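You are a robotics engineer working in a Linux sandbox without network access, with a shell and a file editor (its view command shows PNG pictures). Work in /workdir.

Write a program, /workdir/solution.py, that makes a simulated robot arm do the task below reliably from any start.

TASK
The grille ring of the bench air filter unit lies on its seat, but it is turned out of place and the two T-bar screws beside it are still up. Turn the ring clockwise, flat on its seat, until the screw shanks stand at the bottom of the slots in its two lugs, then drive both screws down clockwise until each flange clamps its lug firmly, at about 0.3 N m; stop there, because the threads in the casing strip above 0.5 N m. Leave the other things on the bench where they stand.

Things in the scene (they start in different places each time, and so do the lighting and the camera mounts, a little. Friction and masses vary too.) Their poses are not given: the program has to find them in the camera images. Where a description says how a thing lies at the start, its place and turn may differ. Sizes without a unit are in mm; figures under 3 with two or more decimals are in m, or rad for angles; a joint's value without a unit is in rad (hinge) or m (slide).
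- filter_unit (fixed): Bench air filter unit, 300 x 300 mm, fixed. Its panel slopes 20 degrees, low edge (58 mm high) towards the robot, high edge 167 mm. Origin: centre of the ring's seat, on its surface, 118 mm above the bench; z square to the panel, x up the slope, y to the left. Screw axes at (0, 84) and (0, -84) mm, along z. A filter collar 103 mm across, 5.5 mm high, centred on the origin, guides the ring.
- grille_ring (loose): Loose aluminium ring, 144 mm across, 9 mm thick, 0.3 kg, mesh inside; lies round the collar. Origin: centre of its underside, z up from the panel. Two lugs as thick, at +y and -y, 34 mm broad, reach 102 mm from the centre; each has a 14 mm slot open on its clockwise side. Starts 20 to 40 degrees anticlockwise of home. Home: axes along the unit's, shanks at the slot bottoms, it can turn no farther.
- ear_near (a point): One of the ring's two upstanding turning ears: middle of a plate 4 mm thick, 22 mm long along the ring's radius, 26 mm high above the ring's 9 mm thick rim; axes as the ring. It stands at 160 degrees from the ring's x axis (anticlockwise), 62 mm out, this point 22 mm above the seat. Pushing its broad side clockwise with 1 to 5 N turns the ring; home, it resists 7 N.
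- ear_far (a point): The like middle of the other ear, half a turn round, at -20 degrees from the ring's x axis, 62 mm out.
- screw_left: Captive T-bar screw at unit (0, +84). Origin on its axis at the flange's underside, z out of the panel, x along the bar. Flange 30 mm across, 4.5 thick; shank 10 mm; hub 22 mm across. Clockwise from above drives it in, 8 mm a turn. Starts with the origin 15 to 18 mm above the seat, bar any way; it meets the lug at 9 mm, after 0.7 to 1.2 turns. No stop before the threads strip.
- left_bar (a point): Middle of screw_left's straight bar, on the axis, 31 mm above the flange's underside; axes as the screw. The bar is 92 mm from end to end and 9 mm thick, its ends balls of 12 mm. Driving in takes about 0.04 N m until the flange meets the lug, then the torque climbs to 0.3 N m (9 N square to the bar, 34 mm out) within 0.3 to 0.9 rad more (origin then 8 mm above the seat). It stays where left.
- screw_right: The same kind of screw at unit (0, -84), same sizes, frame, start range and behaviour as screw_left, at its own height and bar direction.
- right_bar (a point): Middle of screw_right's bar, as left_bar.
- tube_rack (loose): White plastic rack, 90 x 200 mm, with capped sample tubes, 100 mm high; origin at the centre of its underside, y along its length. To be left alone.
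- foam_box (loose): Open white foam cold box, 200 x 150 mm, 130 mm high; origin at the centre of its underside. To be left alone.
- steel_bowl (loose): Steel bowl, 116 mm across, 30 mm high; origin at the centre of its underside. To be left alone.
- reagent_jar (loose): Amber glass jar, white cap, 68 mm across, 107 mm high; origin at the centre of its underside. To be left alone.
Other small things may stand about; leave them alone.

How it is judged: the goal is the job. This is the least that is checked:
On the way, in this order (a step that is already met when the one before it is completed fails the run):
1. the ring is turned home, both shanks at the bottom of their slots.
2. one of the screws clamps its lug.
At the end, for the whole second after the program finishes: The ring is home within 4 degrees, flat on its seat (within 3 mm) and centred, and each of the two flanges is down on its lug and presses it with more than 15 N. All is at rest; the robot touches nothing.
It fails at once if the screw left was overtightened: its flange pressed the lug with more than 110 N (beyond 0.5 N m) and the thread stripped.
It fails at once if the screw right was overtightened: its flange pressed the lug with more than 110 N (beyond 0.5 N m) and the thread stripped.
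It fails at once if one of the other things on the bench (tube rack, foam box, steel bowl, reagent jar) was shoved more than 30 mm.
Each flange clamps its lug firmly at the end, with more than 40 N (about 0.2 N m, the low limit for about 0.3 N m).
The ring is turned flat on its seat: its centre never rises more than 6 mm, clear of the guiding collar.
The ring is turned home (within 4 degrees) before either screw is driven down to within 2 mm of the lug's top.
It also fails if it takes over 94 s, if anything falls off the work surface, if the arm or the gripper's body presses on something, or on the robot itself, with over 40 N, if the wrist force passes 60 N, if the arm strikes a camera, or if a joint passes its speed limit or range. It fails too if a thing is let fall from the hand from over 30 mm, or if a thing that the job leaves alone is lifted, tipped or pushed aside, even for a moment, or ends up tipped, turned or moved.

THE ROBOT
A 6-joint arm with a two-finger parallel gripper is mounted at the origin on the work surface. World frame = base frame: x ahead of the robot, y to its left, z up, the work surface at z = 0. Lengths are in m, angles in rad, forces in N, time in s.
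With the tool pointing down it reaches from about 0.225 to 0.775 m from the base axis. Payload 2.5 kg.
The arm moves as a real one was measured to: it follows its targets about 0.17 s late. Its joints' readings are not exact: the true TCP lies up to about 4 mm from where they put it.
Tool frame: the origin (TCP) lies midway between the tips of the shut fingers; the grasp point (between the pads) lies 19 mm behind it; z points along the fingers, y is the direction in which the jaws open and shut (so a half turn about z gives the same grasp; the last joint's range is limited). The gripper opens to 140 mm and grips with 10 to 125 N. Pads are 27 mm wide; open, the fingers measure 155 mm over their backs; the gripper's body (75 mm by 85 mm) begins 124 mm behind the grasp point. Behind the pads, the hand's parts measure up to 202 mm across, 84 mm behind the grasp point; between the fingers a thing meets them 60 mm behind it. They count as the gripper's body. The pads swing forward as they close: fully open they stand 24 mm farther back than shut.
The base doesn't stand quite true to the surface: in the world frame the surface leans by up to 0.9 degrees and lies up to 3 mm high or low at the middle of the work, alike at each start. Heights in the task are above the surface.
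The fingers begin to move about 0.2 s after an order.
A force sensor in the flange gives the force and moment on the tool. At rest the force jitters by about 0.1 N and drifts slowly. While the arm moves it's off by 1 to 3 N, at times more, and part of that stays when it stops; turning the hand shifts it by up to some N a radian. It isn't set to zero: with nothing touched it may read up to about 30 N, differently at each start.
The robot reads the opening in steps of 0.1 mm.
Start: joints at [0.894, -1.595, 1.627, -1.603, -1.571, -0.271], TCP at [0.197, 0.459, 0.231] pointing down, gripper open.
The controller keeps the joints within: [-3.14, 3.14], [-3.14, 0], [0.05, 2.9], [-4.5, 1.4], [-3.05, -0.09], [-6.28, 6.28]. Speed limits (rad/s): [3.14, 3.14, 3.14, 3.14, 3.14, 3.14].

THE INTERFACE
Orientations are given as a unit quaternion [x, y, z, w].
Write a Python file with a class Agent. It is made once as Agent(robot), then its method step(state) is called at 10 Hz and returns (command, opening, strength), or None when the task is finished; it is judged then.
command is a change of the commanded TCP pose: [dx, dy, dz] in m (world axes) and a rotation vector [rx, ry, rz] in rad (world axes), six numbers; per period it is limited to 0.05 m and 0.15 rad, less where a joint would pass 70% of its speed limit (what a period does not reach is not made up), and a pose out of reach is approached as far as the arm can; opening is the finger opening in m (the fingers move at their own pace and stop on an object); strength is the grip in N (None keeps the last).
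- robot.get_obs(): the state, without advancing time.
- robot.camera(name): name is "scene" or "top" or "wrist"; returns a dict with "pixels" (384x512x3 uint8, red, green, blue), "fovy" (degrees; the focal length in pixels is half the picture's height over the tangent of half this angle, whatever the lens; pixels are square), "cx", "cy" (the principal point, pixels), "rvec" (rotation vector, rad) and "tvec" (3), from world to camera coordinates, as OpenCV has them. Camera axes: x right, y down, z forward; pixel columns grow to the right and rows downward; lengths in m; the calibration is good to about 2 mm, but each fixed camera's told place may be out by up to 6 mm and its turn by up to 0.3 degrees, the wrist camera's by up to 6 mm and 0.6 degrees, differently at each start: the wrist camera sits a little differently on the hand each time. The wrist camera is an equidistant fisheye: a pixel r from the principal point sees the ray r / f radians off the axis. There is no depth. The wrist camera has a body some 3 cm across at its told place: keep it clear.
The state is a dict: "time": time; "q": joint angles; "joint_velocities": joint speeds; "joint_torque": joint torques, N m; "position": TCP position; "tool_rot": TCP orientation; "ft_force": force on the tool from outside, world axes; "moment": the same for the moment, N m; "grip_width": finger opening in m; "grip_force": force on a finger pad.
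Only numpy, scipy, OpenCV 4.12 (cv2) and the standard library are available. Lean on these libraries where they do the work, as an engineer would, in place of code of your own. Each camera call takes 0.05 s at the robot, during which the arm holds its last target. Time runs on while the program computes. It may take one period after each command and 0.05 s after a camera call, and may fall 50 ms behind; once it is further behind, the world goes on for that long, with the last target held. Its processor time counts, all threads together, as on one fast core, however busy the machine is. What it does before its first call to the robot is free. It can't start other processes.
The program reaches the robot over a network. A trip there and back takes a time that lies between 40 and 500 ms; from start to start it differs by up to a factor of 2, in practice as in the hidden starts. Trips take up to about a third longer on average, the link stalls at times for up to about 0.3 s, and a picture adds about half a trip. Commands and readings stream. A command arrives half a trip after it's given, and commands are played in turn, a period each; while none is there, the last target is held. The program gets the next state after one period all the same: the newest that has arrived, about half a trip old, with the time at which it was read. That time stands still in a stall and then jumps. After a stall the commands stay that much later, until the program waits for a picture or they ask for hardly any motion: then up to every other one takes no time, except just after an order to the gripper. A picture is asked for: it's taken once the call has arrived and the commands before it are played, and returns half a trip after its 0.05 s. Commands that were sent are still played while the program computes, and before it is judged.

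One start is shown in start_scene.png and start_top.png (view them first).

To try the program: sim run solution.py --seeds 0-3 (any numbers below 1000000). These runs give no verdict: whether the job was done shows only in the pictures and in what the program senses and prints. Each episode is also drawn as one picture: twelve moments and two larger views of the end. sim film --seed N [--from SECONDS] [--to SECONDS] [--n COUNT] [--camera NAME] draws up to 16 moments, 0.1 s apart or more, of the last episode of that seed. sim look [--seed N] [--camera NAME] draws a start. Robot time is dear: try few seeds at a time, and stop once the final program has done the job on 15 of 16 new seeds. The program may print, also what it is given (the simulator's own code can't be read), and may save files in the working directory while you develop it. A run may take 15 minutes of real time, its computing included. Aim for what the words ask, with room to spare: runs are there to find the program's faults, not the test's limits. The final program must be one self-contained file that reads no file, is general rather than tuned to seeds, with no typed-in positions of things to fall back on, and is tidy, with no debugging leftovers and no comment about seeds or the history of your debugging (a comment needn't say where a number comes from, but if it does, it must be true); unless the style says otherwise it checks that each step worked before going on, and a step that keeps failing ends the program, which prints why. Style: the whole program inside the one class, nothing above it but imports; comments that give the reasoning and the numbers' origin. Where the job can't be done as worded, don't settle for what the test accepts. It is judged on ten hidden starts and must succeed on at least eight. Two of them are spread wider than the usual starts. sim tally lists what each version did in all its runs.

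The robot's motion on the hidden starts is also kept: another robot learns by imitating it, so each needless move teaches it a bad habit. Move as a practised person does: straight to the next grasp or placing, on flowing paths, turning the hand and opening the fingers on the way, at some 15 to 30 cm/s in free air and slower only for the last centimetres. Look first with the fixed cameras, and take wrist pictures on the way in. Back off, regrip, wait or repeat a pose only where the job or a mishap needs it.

View /workdir/start_scene.png

View /workdir/start_top.png

```bash
cd /workdir; ls -la; sim --help; sim run --help; sim look --help; sim film --help; nproc; python3 -V
```

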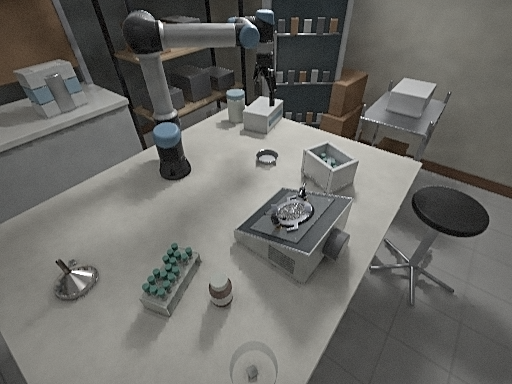

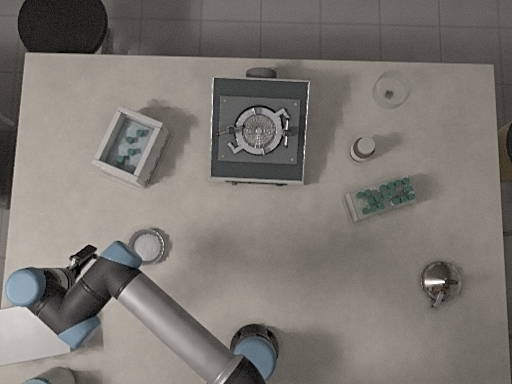

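```text
total 572
drwxr-xr-x  3 agent agent   4096 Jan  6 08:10 .
drwxr-xr-x 23 root  root    4096 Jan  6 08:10 ..
drwxr-xr-x  2 agent agent   4096 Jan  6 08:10 pics
-rw-r--r--  1 agent agent 296710 Jan  1  1970 start_scene.png
-rw-r--r--  1 agent agent 274029 Jan  1  1970 start_top.png
usage: sim [-h] {run,look,film,tally} ...

positional arguments:
  {run,look,film,tally}

options:
  -h, --help            show this help message and exit
usage: sim run [-h] [--seeds SEEDS] [--film] program

positional arguments:
  program

options:
  -h, --help     show this help message and exit
  --seeds SEEDS
  --film
usage: sim look [-h] [--seed SEED] [--camera CAMERA]

options:
  -h, --help       show this help message and exit
  --seed SEED
  --camera CAMERA
usage: sim film [-h] [--seed SEED] [--from START] [--to STOP] [--n N]
                [--camera CAMERA]

options:
  -h, --help       show this help message and exit
  --seed SEED
  --from START
  --to STOP
  --n N
  --camera CAMERA
4
Python 3.13.15
```

```bash
cd /workdir; for s in 0 1 2 3; do sim look --seed $s --camera top; done; sim look --seed 0 --camera wrist; sim look --seed 0; ls -la pics; python3 -c "import matplotlib, PIL; print('ok')"; pip list 2>/dev/null
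```

```text
picture: /workdir/pics/look_1.png
picture: /workdir/pics/look_2.png
picture: /workdir/pics/look_3.png
picture: /workdir/pics/look_4.png
picture: /workdir/pics/look_5.png
picture: /workdir/pics/look_6.png
total 1640
drwxr-xr-x 2 agent agent   4096 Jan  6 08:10 .
drwxr-xr-x 3 agent agent   4096 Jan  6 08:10 ..
-rw-r--r-- 1 agent agent 266874 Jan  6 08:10 look_1.png
-rw-r--r-- 1 agent agent 266482 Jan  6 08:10 look_2.png
-rw-r--r-- 1 agent agent 275407 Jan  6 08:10 look_3.png
-rw-r--r-- 1 agent agent 267542 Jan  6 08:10 look_4.png
-rw-r--r-- 1 agent agent 284434 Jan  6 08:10 look_5.png
-rw-r--r-- 1 agent agent 291348 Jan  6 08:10 look_6.png
Traceback (most recent call last):
  File "<string>", line 1, in <module>
    import matplotlib, PIL; print('ok')
    ^^^^^^^^^^^^^^^^^^^^^^
ModuleNotFoundError: No module named 'matplotlib'
```

```bash
cd /workdir; python3 -c "
import cv2,numpy as np
im=[cv2.imread(f'pics/look_{i}.png') for i in range(1,7)]
print([i.shape for i in im])
cv2.imwrite('m.png',np.vstack([np.hstack(im[:3]),np.hstack(im[3:])]))
t=cv2.imread('start_top.png')[55:200,190:335]
s=cv2.imread('start_scene.png')[160:305,220:365]
cv2.imwrite('z.png',cv2.resize(np.hstack([t,s]),None,fx=5,fy=5,interpolation=cv2.INTER_CUBIC))
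"
```

View /workdir/m.png

View /workdir/z.png

```text
[(384, 512, 3), (384, 512, 3), (384, 512, 3), (384, 512, 3), (384, 512, 3), (384, 512, 3)]
```

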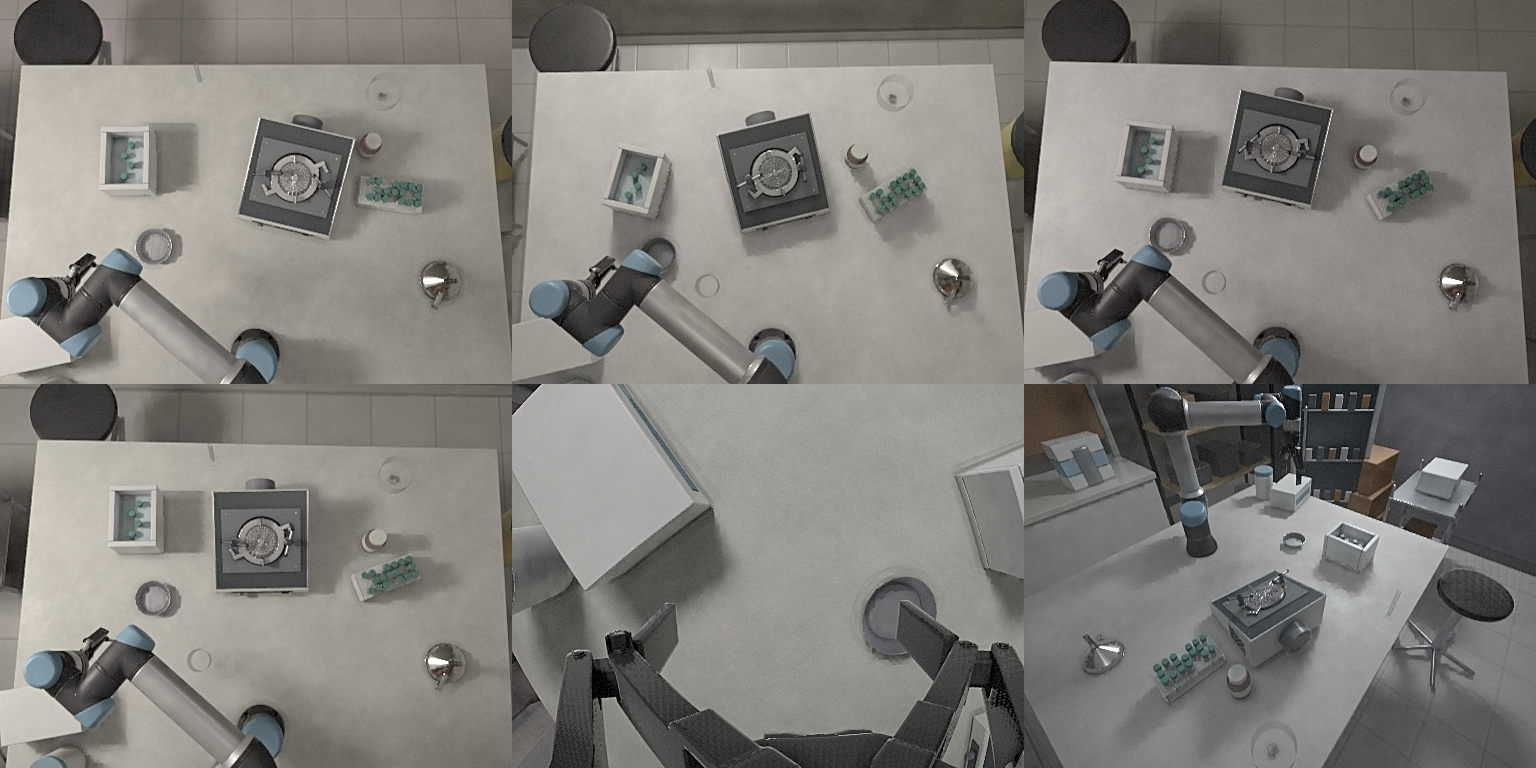

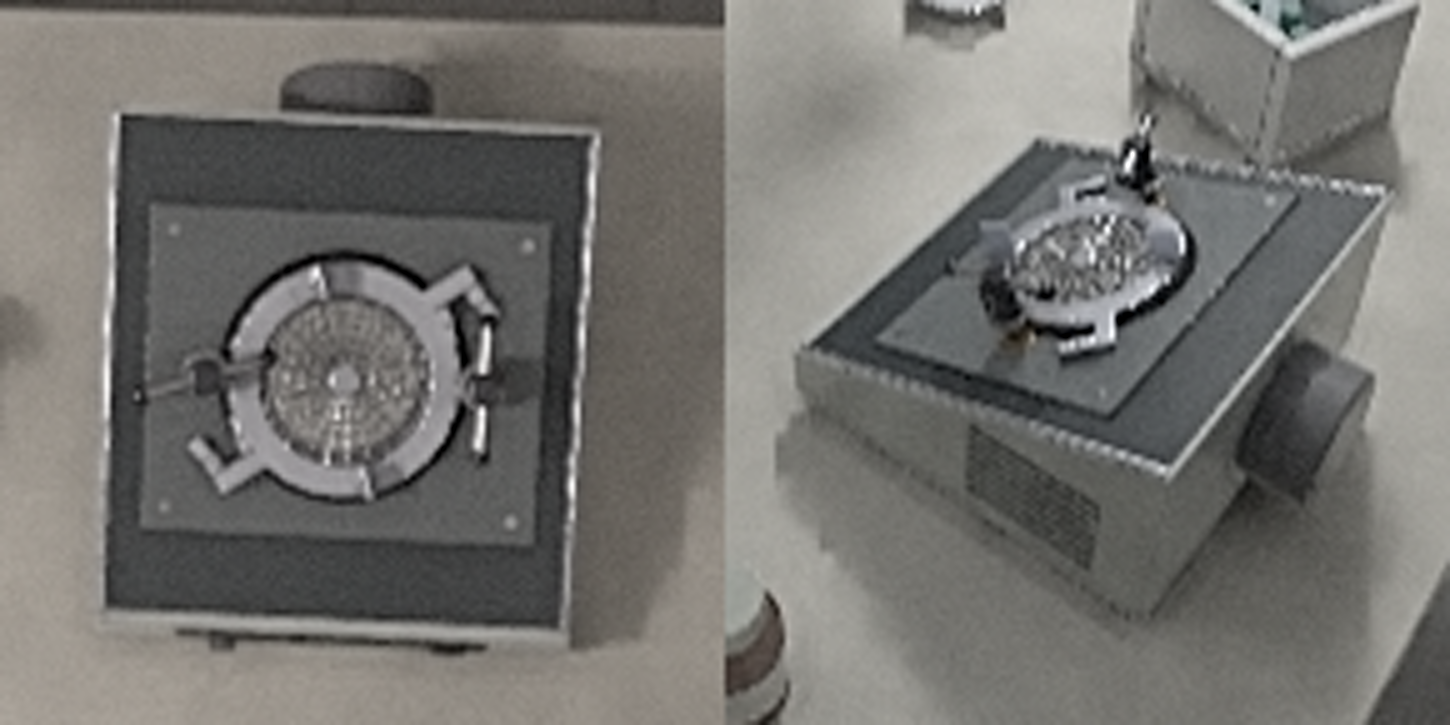

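```bash
cd /workdir; mkdir -p data; cat > probe0.py <<'E'
import pickle,time,os,numpy as np
class Agent:
    def __init__(s,robot): s.r=robot
    def step(s,st):
        d={'st':st}
        for c in ('top','scene','wrist'):
            d[c]=s.r.camera(c); print(c,s.r.get_obs()['time'])
        n=len([f for f in os.listdir('/workdir/data') if f.startswith('s')])
        pickle.dump(d,open(f'/workdir/data/s{int(time.time()*1000)%10**8}_{os.getpid()}.pk','wb'))
        np.set_printoptions(precision=4,suppress=True)
        print(st)
        for c in ('top','scene','wrist'): print({k:v for k,v in d[c].items() if k!='pixels'})
        return None
E
time sim run probe0.py --seeds 0-5; ls data
```

```text
seed 0: ran (1.75 s)
  peaks (forces smoothed over 0.04 s; joint_speed as a share of its limit): {'wrist_N': 0.04, 'joint_speed': 0.0}
  printed:
    top 0.1167
    scene 0.2667
    wrist 0.4167
    {'time': 0.0, 'q': array([ 0.8937, -1.5945,  1.6272, -1.6035, -1.5708, -0.2713]), 'joint_velocities': array([ 0.0007, -0.0005, -0.0012,  0.0004, -0.0006,  0.0004]), 'joint_torque': array([ -0.1484, -22.0473, -23.736 ,  -2.7077,  -0.012 ,   0.016 ]), 'position': array([0.1974, 0.4594, 0.2312]), 'tool_rot': array([0.8351, 0.5501, 0.    , 0.    ]), 'ft_force': array([ 3.2353,  5.6267, -9.387 ]), 'moment': array([ 0.1358, -0.1807, -0.0602]), 'grip_force': 0.0, 'grip_width': 0.14003000000000002}
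    {'fovy': 41.94502738303555, 'cx': 253.3058873609721, 'cy': 187.1057874561555, 'rvec': array([ 2.1312, -2.1442,  0.1995]), 'tvec': array([0.0068, 0.5202, 1.5609])}
    {'fovy': 71.61943231896323, 'cx': 257.5233139080543, 'cy': 189.93349859602733, 'rvec': array([ 2.2235,  0.7783, -0.3506]), 'tvec': array([-0.396 , -0.117 ,  1.3362])}
    {'fovy': 58.5523830291368, 'cx': 255.63705947606024, 'cy': 191.12377534136394, 'rvec': array([-2.8768,  0.5928,  0.0611]), 'tvec': array([0.012 , 0.4607, 0.563 ])}
seed 1: ran (1.72 s)
  peaks (forces smoothed over 0.04 s; joint_speed as a share of its limit): {'wrist_N': 0.04, 'joint_speed': 0.0}
  printed:
    top 0.1167
    scene 0.2583
    wrist 0.4
    {'time': 0.0, 'q': array([ 0.8937, -1.5945,  1.6272, -1.6035, -1.5708, -0.2713]), 'joint_velocities': array([ 0.0002, -0.0001, -0.001 ,  0.0007,  0.0009,  0.0011]), 'joint_torque': array([ -0.1397, -22.0998, -23.7162,  -2.7018,   0.0323,   0.0373]), 'position': array([0.1974, 0.4594, 0.2312]), 'tool_rot': array([0.8351, 0.5501, 0.    , 0.    ]), 'ft_force': array([ 0.6745, -5.7859, -2.4319]), 'moment': array([-0.0485,  0.0307, -0.066 ]), 'grip_force': 0.0, 'grip_width': 0.14003000000000002}
    {'fovy': 41.94502738303555, 'cx': 253.3058873609721, 'cy': 187.1057874561555, 'rvec': array([ 2.1115, -2.1525,  0.2   ]), 'tvec': array([0.0304, 0.5158, 1.5816])}
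    {'fovy': 71.61943231896323, 'cx': 257.5233139080543, 'cy': 189.93349859602733, 'rvec': array([ 2.1891,  0.7494, -0.348 ]), 'tvec': array([-0.407 , -0.1018,  1.3223])}
    {'fovy': 58.5523830291368, 'cx': 255.63705947606024, 'cy': 191.12377534136394, 'rvec': array([-2.8768,  0.5928,  0.0611]), 'tvec': array([0.012 , 0.4607, 0.563 ])}
seed 2: ran (1.67 s)
  peaks (forces smoothed over 0.04 s; joint_speed as a share of its limit): {'wrist_N': 0.04, 'joint_speed': 0.0}
  printed:
    top 0.1
    scene 0.225
    wrist 0.3417
    {'time': 0.0, 'q': array([ 0.8937, -1.5945,  1.6272, -1.6035, -1.5708, -0.2713]), 'joint_velocities': array([ 0.0001, -0.0006,  0.0001,  0.001 ,  0.0006, -0.0002]), 'joint_torque': array([ -0.1482, -22.135 , -23.7376,  -2.7085,  -0.0083,  -0.0288]), 'position': array([0.1974, 0.4594, 0.2312]), 'tool_rot': array([0.8351, 0.5501, 0.    , 0.    ]), 'ft_force': array([-0.2472, -1.858 , -8.1679]), 'moment': array([ 0.0753,  0.109 , -0.0254]), 'grip_force': 0.0, 'grip_width': 0.14003000000000002}
    {'fovy': 41.94502738303555, 'cx': 253.3058873609721, 'cy': 187.1057874561555, 'rvec': array([ 2.1628, -2.1251,  0.2236]), 'tvec': array([-0.0047,  0.5249,  1.5863])}
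    {'fovy': 71.61943231896323, 'cx': 257.5233139080543, 'cy': 189.93349859602733, 'rvec': array([ 2.229 ,  0.7754, -0.3742]), 'tvec': array([-0.3946, -0.1292,  1.3383])}
    {'fovy': 58.5523830291368, 'cx': 255.63705947606024, 'cy': 191.12377534136394, 'rvec': array([-2.8768,  0.5928,  0.0611]), 'tvec': array([0.012 , 0.4607, 0.563 ])}
seed 3: ran (1.73 s)
  peaks (forces smoothed over 0.04 s; joint_speed as a share of its limit): {'wrist_N': 0.04, 'joint_speed': 0.0}
  printed:
    top 0.1083
    scene 0.2583
    wrist 0.4
    {'time': 0.0, 'q': array([ 0.8937, -1.5945,  1.6272, -1.6035, -1.5708, -0.2713]), 'joint_velocities': array([-0.    ,  0.0001, -0.0003,  0.0011, -0.0001,  0.    ]), 'joint_torque': array([ -0.1817, -22.1943, -23.7466,  -2.6636,   0.0106,  -0.0057]), 'position': array([0.1974, 0.4594, 0.2312]), 'tool_rot': array([0.8351, 0.5501, 0.    , 0.    ]), 'ft_force': array([2.7841, 0.2731, 0.8153]), 'moment': array([-0.0006, -0.038 , -0.01  ]), 'grip_force': 0.0, 'grip_width': 0.14003000000000002}
    {'fovy': 41.94502738303555, 'cx': 253.3058873609721, 'cy': 187.1057874561555, 'rvec': array([ 2.1712, -2.1199,  0.1716]), 'tvec': array([0.0167, 0.5007, 1.5966])}
    {'fovy': 71.61943231896323, 'cx': 257.5233139080543, 'cy': 189.93349859602733, 'rvec': array([ 2.2205,  0.7813, -0.361 ]), 'tvec': array([-0.3937, -0.135 ,  1.3448])}
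    {'fovy': 58.5523830291368, 'cx': 255.63705947606024, 'cy': 191.12377534136394, 'rvec': array([-2.8768,  0.5928,  0.0611]), 'tvec': array([0.012 , 0.4607, 0.563 ])}
seed 4: ran (1.65 s)
  peaks (forces smoothed over 0.04 s; joint_speed as a share of its limit): {'wrist_N': 0.04, 'joint_speed': 0.0}
  printed:
    top 0.1
    scene 0.2167
    wrist 0.3333
    {'time': 0.0, 'q': array([ 0.8937, -1.5945,  1.6272, -1.6035, -1.5708, -0.2713]), 'joint_velocities': array([ 0.0003, -0.0001, -0.0006,  0.0004, -0.0003,  0.0006]), 'joint_torque': array([ -0.1552, -22.1661, -23.7468,  -2.6926,  -0.0441,  -0.0219]), 'position': array([0.1974, 0.4594, 0.2312]), 'tool_rot': array([0.8351, 0.5501, 0.    , 0.    ]), 'ft_force': array([-7.2513, -0.8651, -2.0448]), 'moment': array([-0.0014,  0.2225, -0.0697]), 'grip_force': 0.0, 'grip_width': 0.14003000000000002}
    {'fovy': 41.94502738303555, 'cx': 253.3058873609721, 'cy': 187.1057874561555, 'rvec': array([ 2.1414, -2.1157,  0.1934]), 'tvec': array([0.0167, 0.5197, 1.5841])}
    {'fovy': 71.61943231896323, 'cx': 257.5233139080543, 'cy': 189.93349859602733, 'rvec': array([ 2.1959,  0.7854, -0.3808]), 'tvec': array([-0.3897, -0.0914,  1.337 ])}
    {'fovy': 58.5523830291368, 'cx': 255.63705947606024, 'cy': 191.12377534136394, 'rvec': array([-2.8768,  0.5928,  0.0611]), 'tvec': array([0.012 , 0.4607, 0.563 ])}
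seed 5: ran (1.75 s)
  peaks (forces smoothed over 0.04 s; joint_speed as a share of its limit): {'wrist_N': 0.04, 'joint_speed': 0.0}
  printed:
    top 0.1167
    scene 0.2667
    wrist 0.4167
    {'time': 0.0, 'q': array([ 0.8937, -1.5945,  1.6272, -1.6035, -1.5708, -0.2713]), 'joint_velocities': array([ 0.0006,  0.0006, -0.0008,  0.    ,  0.0003,  0.0004]), 'joint_torque': array([ -0.1513, -22.2395, -23.7869,  -2.6742,  -0.0549,   0.0186]), 'position': array([0.1974, 0.4594, 0.2312]), 'tool_rot': array([0.8351, 0.5501, 0.    , 0.    ]), 'ft_force': array([ 1.0415, -6.5286, -1.3655]), 'moment': array([-0.4044, -0.1232,  0.2661]), 'grip_force': 0.0, 'grip_width': 0.14003000000000002}
    {'fovy': 41.94502738303555, 'cx': 253.3058873609721, 'cy': 187.1057874561555, 'rvec': array([ 2.1296, -2.1593,  0.2095]), 'tvec': array([0.0133, 0.51  , 1.576 ])}
    {'fovy': 71.61943231896323, 'cx': 257.5233139080543, 'cy': 189.93349859602733, 'rvec': array([ 2.2072,  0.7727, -0.3378]), 'tvec': array([-0.4098, -0.119 ,  1.3331])}
    {'fovy': 58.5523830291368, 'cx': 255.63705947606024, 'cy': 191.12377534136394, 'rvec': array([-2.8768,  0.5928,  0.0611]), 'tvec': array([0.012 , 0.4607, 0.563 ])}
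6 run
s23091068_1217.pk
s23091072_1214.pk
s23091078_1216.pk
s23091103_1212.pk
s23095246_1749.pk
s23095352_1746.pk

real	0m8.608s
user	0m0.025s
sys	0m0.009s
```

```bash
cd /workdir; cat > a0.py <<'E'
import pickle,glob,cv2,numpy as np
from scipy.spatial.transform import Rotation as R
np.set_printoptions(precision=4,suppress=True)
ims=[]
for f in sorted(glob.glob('data/s*.pk')):
    d=pickle.load(open(f,'rb')); st=d['st']
    Rt=R.from_quat(st['tool_rot']).as_matrix()
    for c in ('top','scene','wrist'):
        Rc=R.from_rotvec(d[c]['rvec']).as_matrix(); p=-Rc.T@d[c]['tvec']
        print(c,p)
    print(Rt.T@(p-st['position']),'\n',Rt.T@Rc.T)
    c=d['top'];Rc=R.from_rotvec(c['rvec']).as_matrix();fl=192/np.tan(np.radians(c['fovy']/2))
    x,y=np.meshgrid(np.linspace(.9,.35,500),np.linspace(.25,-.3,500),indexing='ij')
    P=np.stack([x,y,x*0+.118],-1)@Rc.T+c['tvec']
    ims.append(cv2.remap(c['pixels'][...,::-1],(P[...,0]/P[...,2]*fl+c['cx']).astype('f'),(P[...,1]/P[...,2]*fl+c['cy']).astype('f'),cv2.INTER_CUBIC))
cv2.imwrite('m.png',np.vstack([np.hstack(ims[:3]),np.hstack(ims[3:])]))
E
python3 a0.py
```

View /workdir/m.png

```text
top [0.2451 0.0268 1.6267]
scene [ 0.9755 -0.5631  0.8291]
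wrist [0.2129 0.5256 0.4558]
[ 0.0669 -0.0119 -0.2246] 
 [[-0.0006 -0.9785 -0.2064]
 [ 1.     -0.0007  0.0004]
 [-0.0005 -0.2064  0.9785]]
top [0.2392 0.0546 1.6528]
scene [ 0.9947 -0.5572  0.8146]
wrist [0.2129 0.5256 0.4558]
[ 0.0669 -0.0119 -0.2246] 
 [[-0.0006 -0.9785 -0.2064]
 [ 1.     -0.0007  0.0004]
 [-0.0005 -0.2064  0.9785]]
top [0.2523 0.0379 1.6538]
scene [ 0.994  -0.5726  0.8161]
wrist [0.2129 0.5256 0.4558]
[ 0.0669 -0.0119 -0.2246] 
 [[-0.0006 -0.9785 -0.2064]
 [ 1.     -0.0007  0.0004]
 [-0.0005 -0.2064  0.9785]]
top [0.2278 0.0376 1.6478]
scene [ 0.978  -0.585   0.7909]
wrist [0.2129 0.5256 0.4558]
[ 0.0669 -0.0119 -0.2246] 
 [[-0.0006 -0.9785 -0.2064]
 [ 1.     -0.0007  0.0004]
 [-0.0005 -0.2064  0.9785]]
top [0.2377 0.0494 1.6386]
scene [ 0.9817 -0.5755  0.815 ]
wrist [0.2129 0.5256 0.4558]
[ 0.0669 -0.0119 -0.2246] 
 [[-0.0006 -0.9785 -0.2064]
 [ 1.     -0.0007  0.0004]
 [-0.0005 -0.2064  0.9785]]
top [0.2289 0.0246 1.6513]
scene [ 0.9915 -0.5475  0.8154]
wrist [0.2129 0.5256 0.4558]
[ 0.0669 -0.0119 -0.2246] 
 [[-0.0006 -0.9785 -0.2064]
 [ 1.     -0.0007  0.0004]
 [-0.0005 -0.2064  0.9785]]
```

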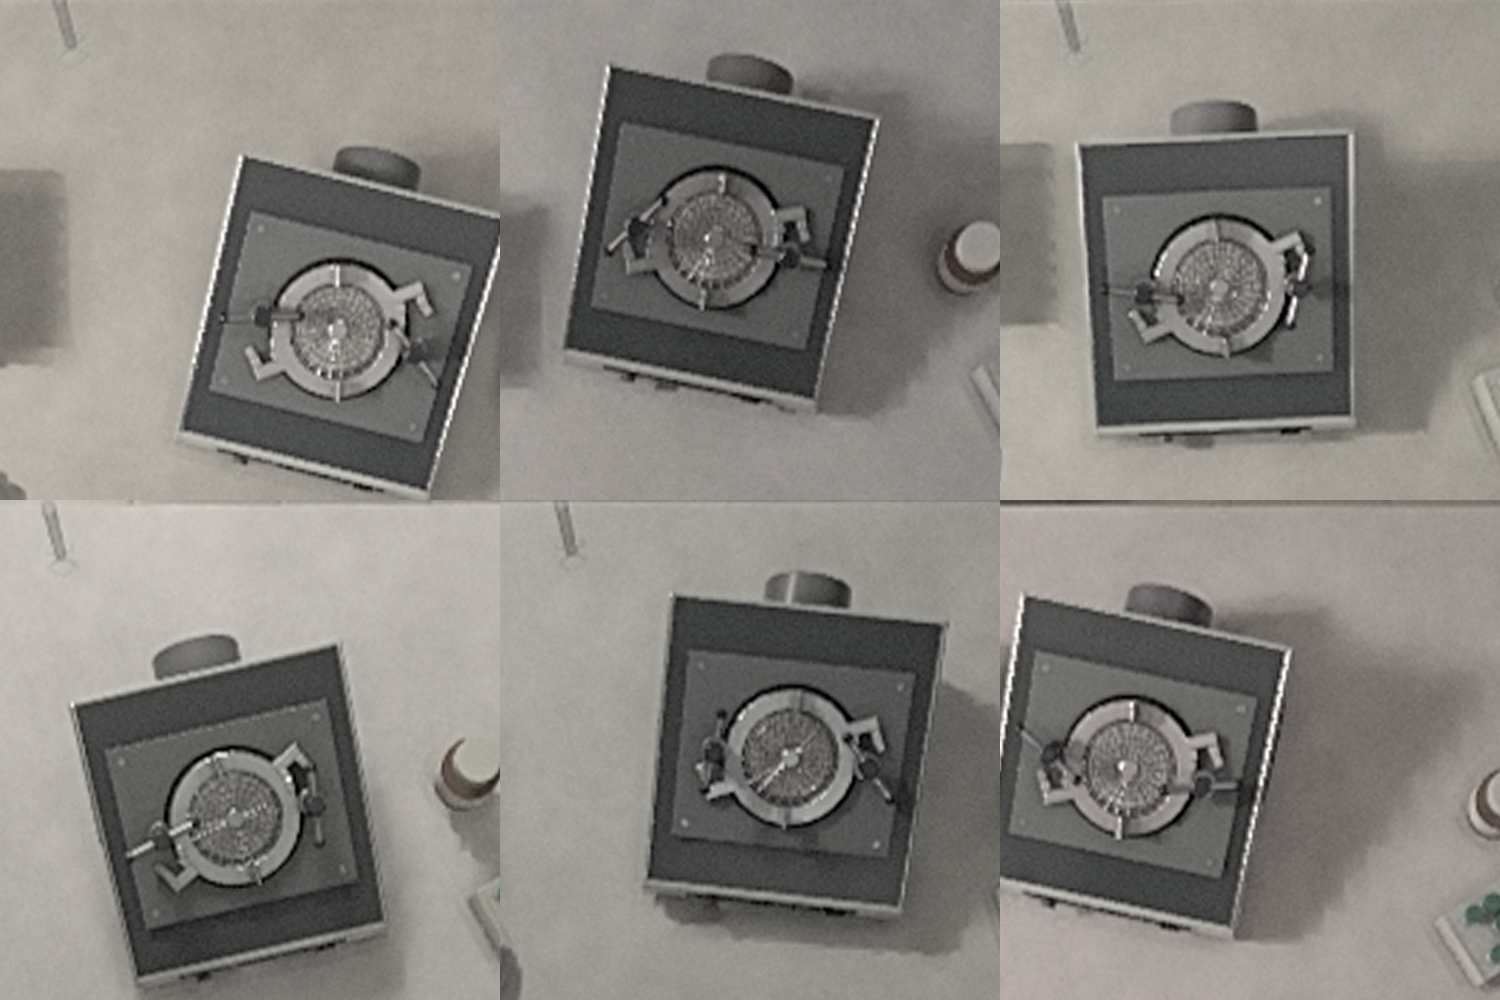

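```bash
cd /workdir; cat > probe1.py <<'E'
import pickle,time,os,numpy as np,cv2
from scipy.spatial.transform import Rotation as R
SL=np.radians(20)
def coarse(c):
    Rc=R.from_rotvec(c['rvec']).as_matrix();fl=192/np.tan(np.radians(c['fovy']/2))
    s=.005
    x,y=np.meshgrid(np.arange(.1,1.05,s),np.arange(-.6,.6,s),indexing='ij')
    P=np.stack([x,y,x*0+.118],-1)@Rc.T+c['tvec']
    g=cv2.GaussianBlur(cv2.cvtColor(c['pixels'],cv2.COLOR_RGB2GRAY),(0,0),.8)
    im=cv2.remap(g,(P[...,0]/P[...,2]*fl+c['cx']).astype('f'),(P[...,1]/P[...,2]*fl+c['cy']).astype('f'),cv2.INTER_LINEAR)
    a,b=np.meshgrid(*[np.arange(-36,37)*s]*2,indexing='ij');best=(-1,)
    for yaw in np.radians(np.arange(-45,46,3)):
        u=a*np.cos(yaw)+b*np.sin(yaw);v=-a*np.sin(yaw)+b*np.cos(yaw)
        t=np.full(a.shape,160,np.uint8);t[(abs(u)<.155)&(abs(v)<.143)]=65;t[(abs(u)<.1)&(abs(v)<.123)]=95;t[np.hypot(u,v)<.072]=140
        m=cv2.matchTemplate(im,t,cv2.TM_CCOEFF_NORMED);_,sc,_,l=cv2.minMaxLoc(m)
        if sc>best[0]:best=(sc,x[l[1]+36,0],y[0,l[0]+36],yaw)
    return best
class Agent:
    def __init__(s,robot): s.r=robot;s.g=s.run();s.log=[];s.pics=[];s.w=.14
    def step(s,st):
        s.st=st
        c=next(s.g,None)
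        if c is None:
            pickle.dump((s.log,s.pics,s.u),open(f'/workdir/data/p{int(time.time()*1000)%10**8}.pk','wb'));return None
        s.log.append((st,s.p.copy(),s.R.as_quat()))
        return c,s.w,60
    def pic(s,n='wrist'):
        c=s.r.camera(n);s.pics.append((n,c,s.r.get_obs(),len(s.log)));return c
    def cmd(s,p,Rn):
        c=np.r_[p-s.p,(Rn*s.R.inv()).as_rotvec()];s.p=p;s.R=Rn;return c
    def go(s,p,Rn,T,shots=()):
        p0,R0=s.p,s.R;rv=(Rn*R0.inv()).as_rotvec();n=int(T*10)
        for i in range(1,n+1):
            k=.5-.5*np.cos(np.pi*i/n)
            yield s.cmd(p0+(p-p0)*k,R.from_rotvec(rv*k)*R0)
            if i in shots:s.pic()
    def wait(s,n):
        for i in range(n):yield np.zeros(6)
    def spin(s,a,v):
        for i in range(int(abs(a)/v*10)):yield s.cmd(s.p,s.R*R.from_rotvec([0,0,np.sign(a)*v/10]))
    def run(s):
        s.p=s.st['position'].copy();s.R=R.from_quat(s.st['tool_rot'])
        t=time.process_time();sc,x,y,yaw=coarse(s.pic('top'));print(sc,x,y,yaw,time.process_time()-t);s.pic('scene');s.pic()
        U=R.from_euler('ZY',[yaw,-SL]);o=np.array([x,y,.118]);s.u=(x,y,yaw)
        T=lambda a:U*R.from_euler('ZX',[a,np.pi])
        yield from s.go(o+U.apply([.06,.02,.13]),T(np.pi),3.5,(24,30))
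        yield from s.wait(5);s.pic()
        s.w=0
        yield from s.go(o+U.apply([.06,.02,.08]),T(np.pi),1)
        yield from s.wait(10);s.pic()
        s.w=.05
        yield from s.go(o+U.apply([0,.084,.09]),T(np.pi+1),1.5)
        yield from s.wait(8);s.pic()
        yield from s.spin(2.,1.4);s.pic()
        yield from s.spin(2.4,1.4)
        yield from s.spin(1.5,.7)
        yield from s.spin(.3,.2)
        yield from s.wait(8);s.pic()
E
sim run probe1.py --seeds 0-1; ls data pics
```

```text
seed 0: ran (18.51 s)
  peaks (forces smoothed over 0.04 s; joint_speed as a share of its limit): {'wrist_N': 1.77, 'joint_speed': 0.47}
  printed:
    0.709586501121521 0.5400000000000004 -0.11999999999999955 -0.2617993877991494 0.025776199
seed 1: ran (18.43 s)
  peaks (forces smoothed over 0.04 s; joint_speed as a share of its limit): {'wrist_N': 1.61, 'joint_speed': 0.51}
  printed:
    0.8058142066001892 0.5550000000000004 -0.004999999999999449 0.20943951023931956 0.026703900000000003
seed 0 drawn, picture: /workdir/pics/film_8_0.png
seed 1 drawn, picture: /workdir/pics/film_8_1.png
2 run
data:
p23194869.pk
p23195257.pk
s23091068_1217.pk
s23091072_1214.pk
s23091078_1216.pk
s23091103_1212.pk
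s23095246_1749.pk
s23095352_1746.pk

pics:
film_8_0.png
film_8_1.png
look_1.png
look_2.png
look_3.png
look_4.png
look_5.png
look_6.png
```

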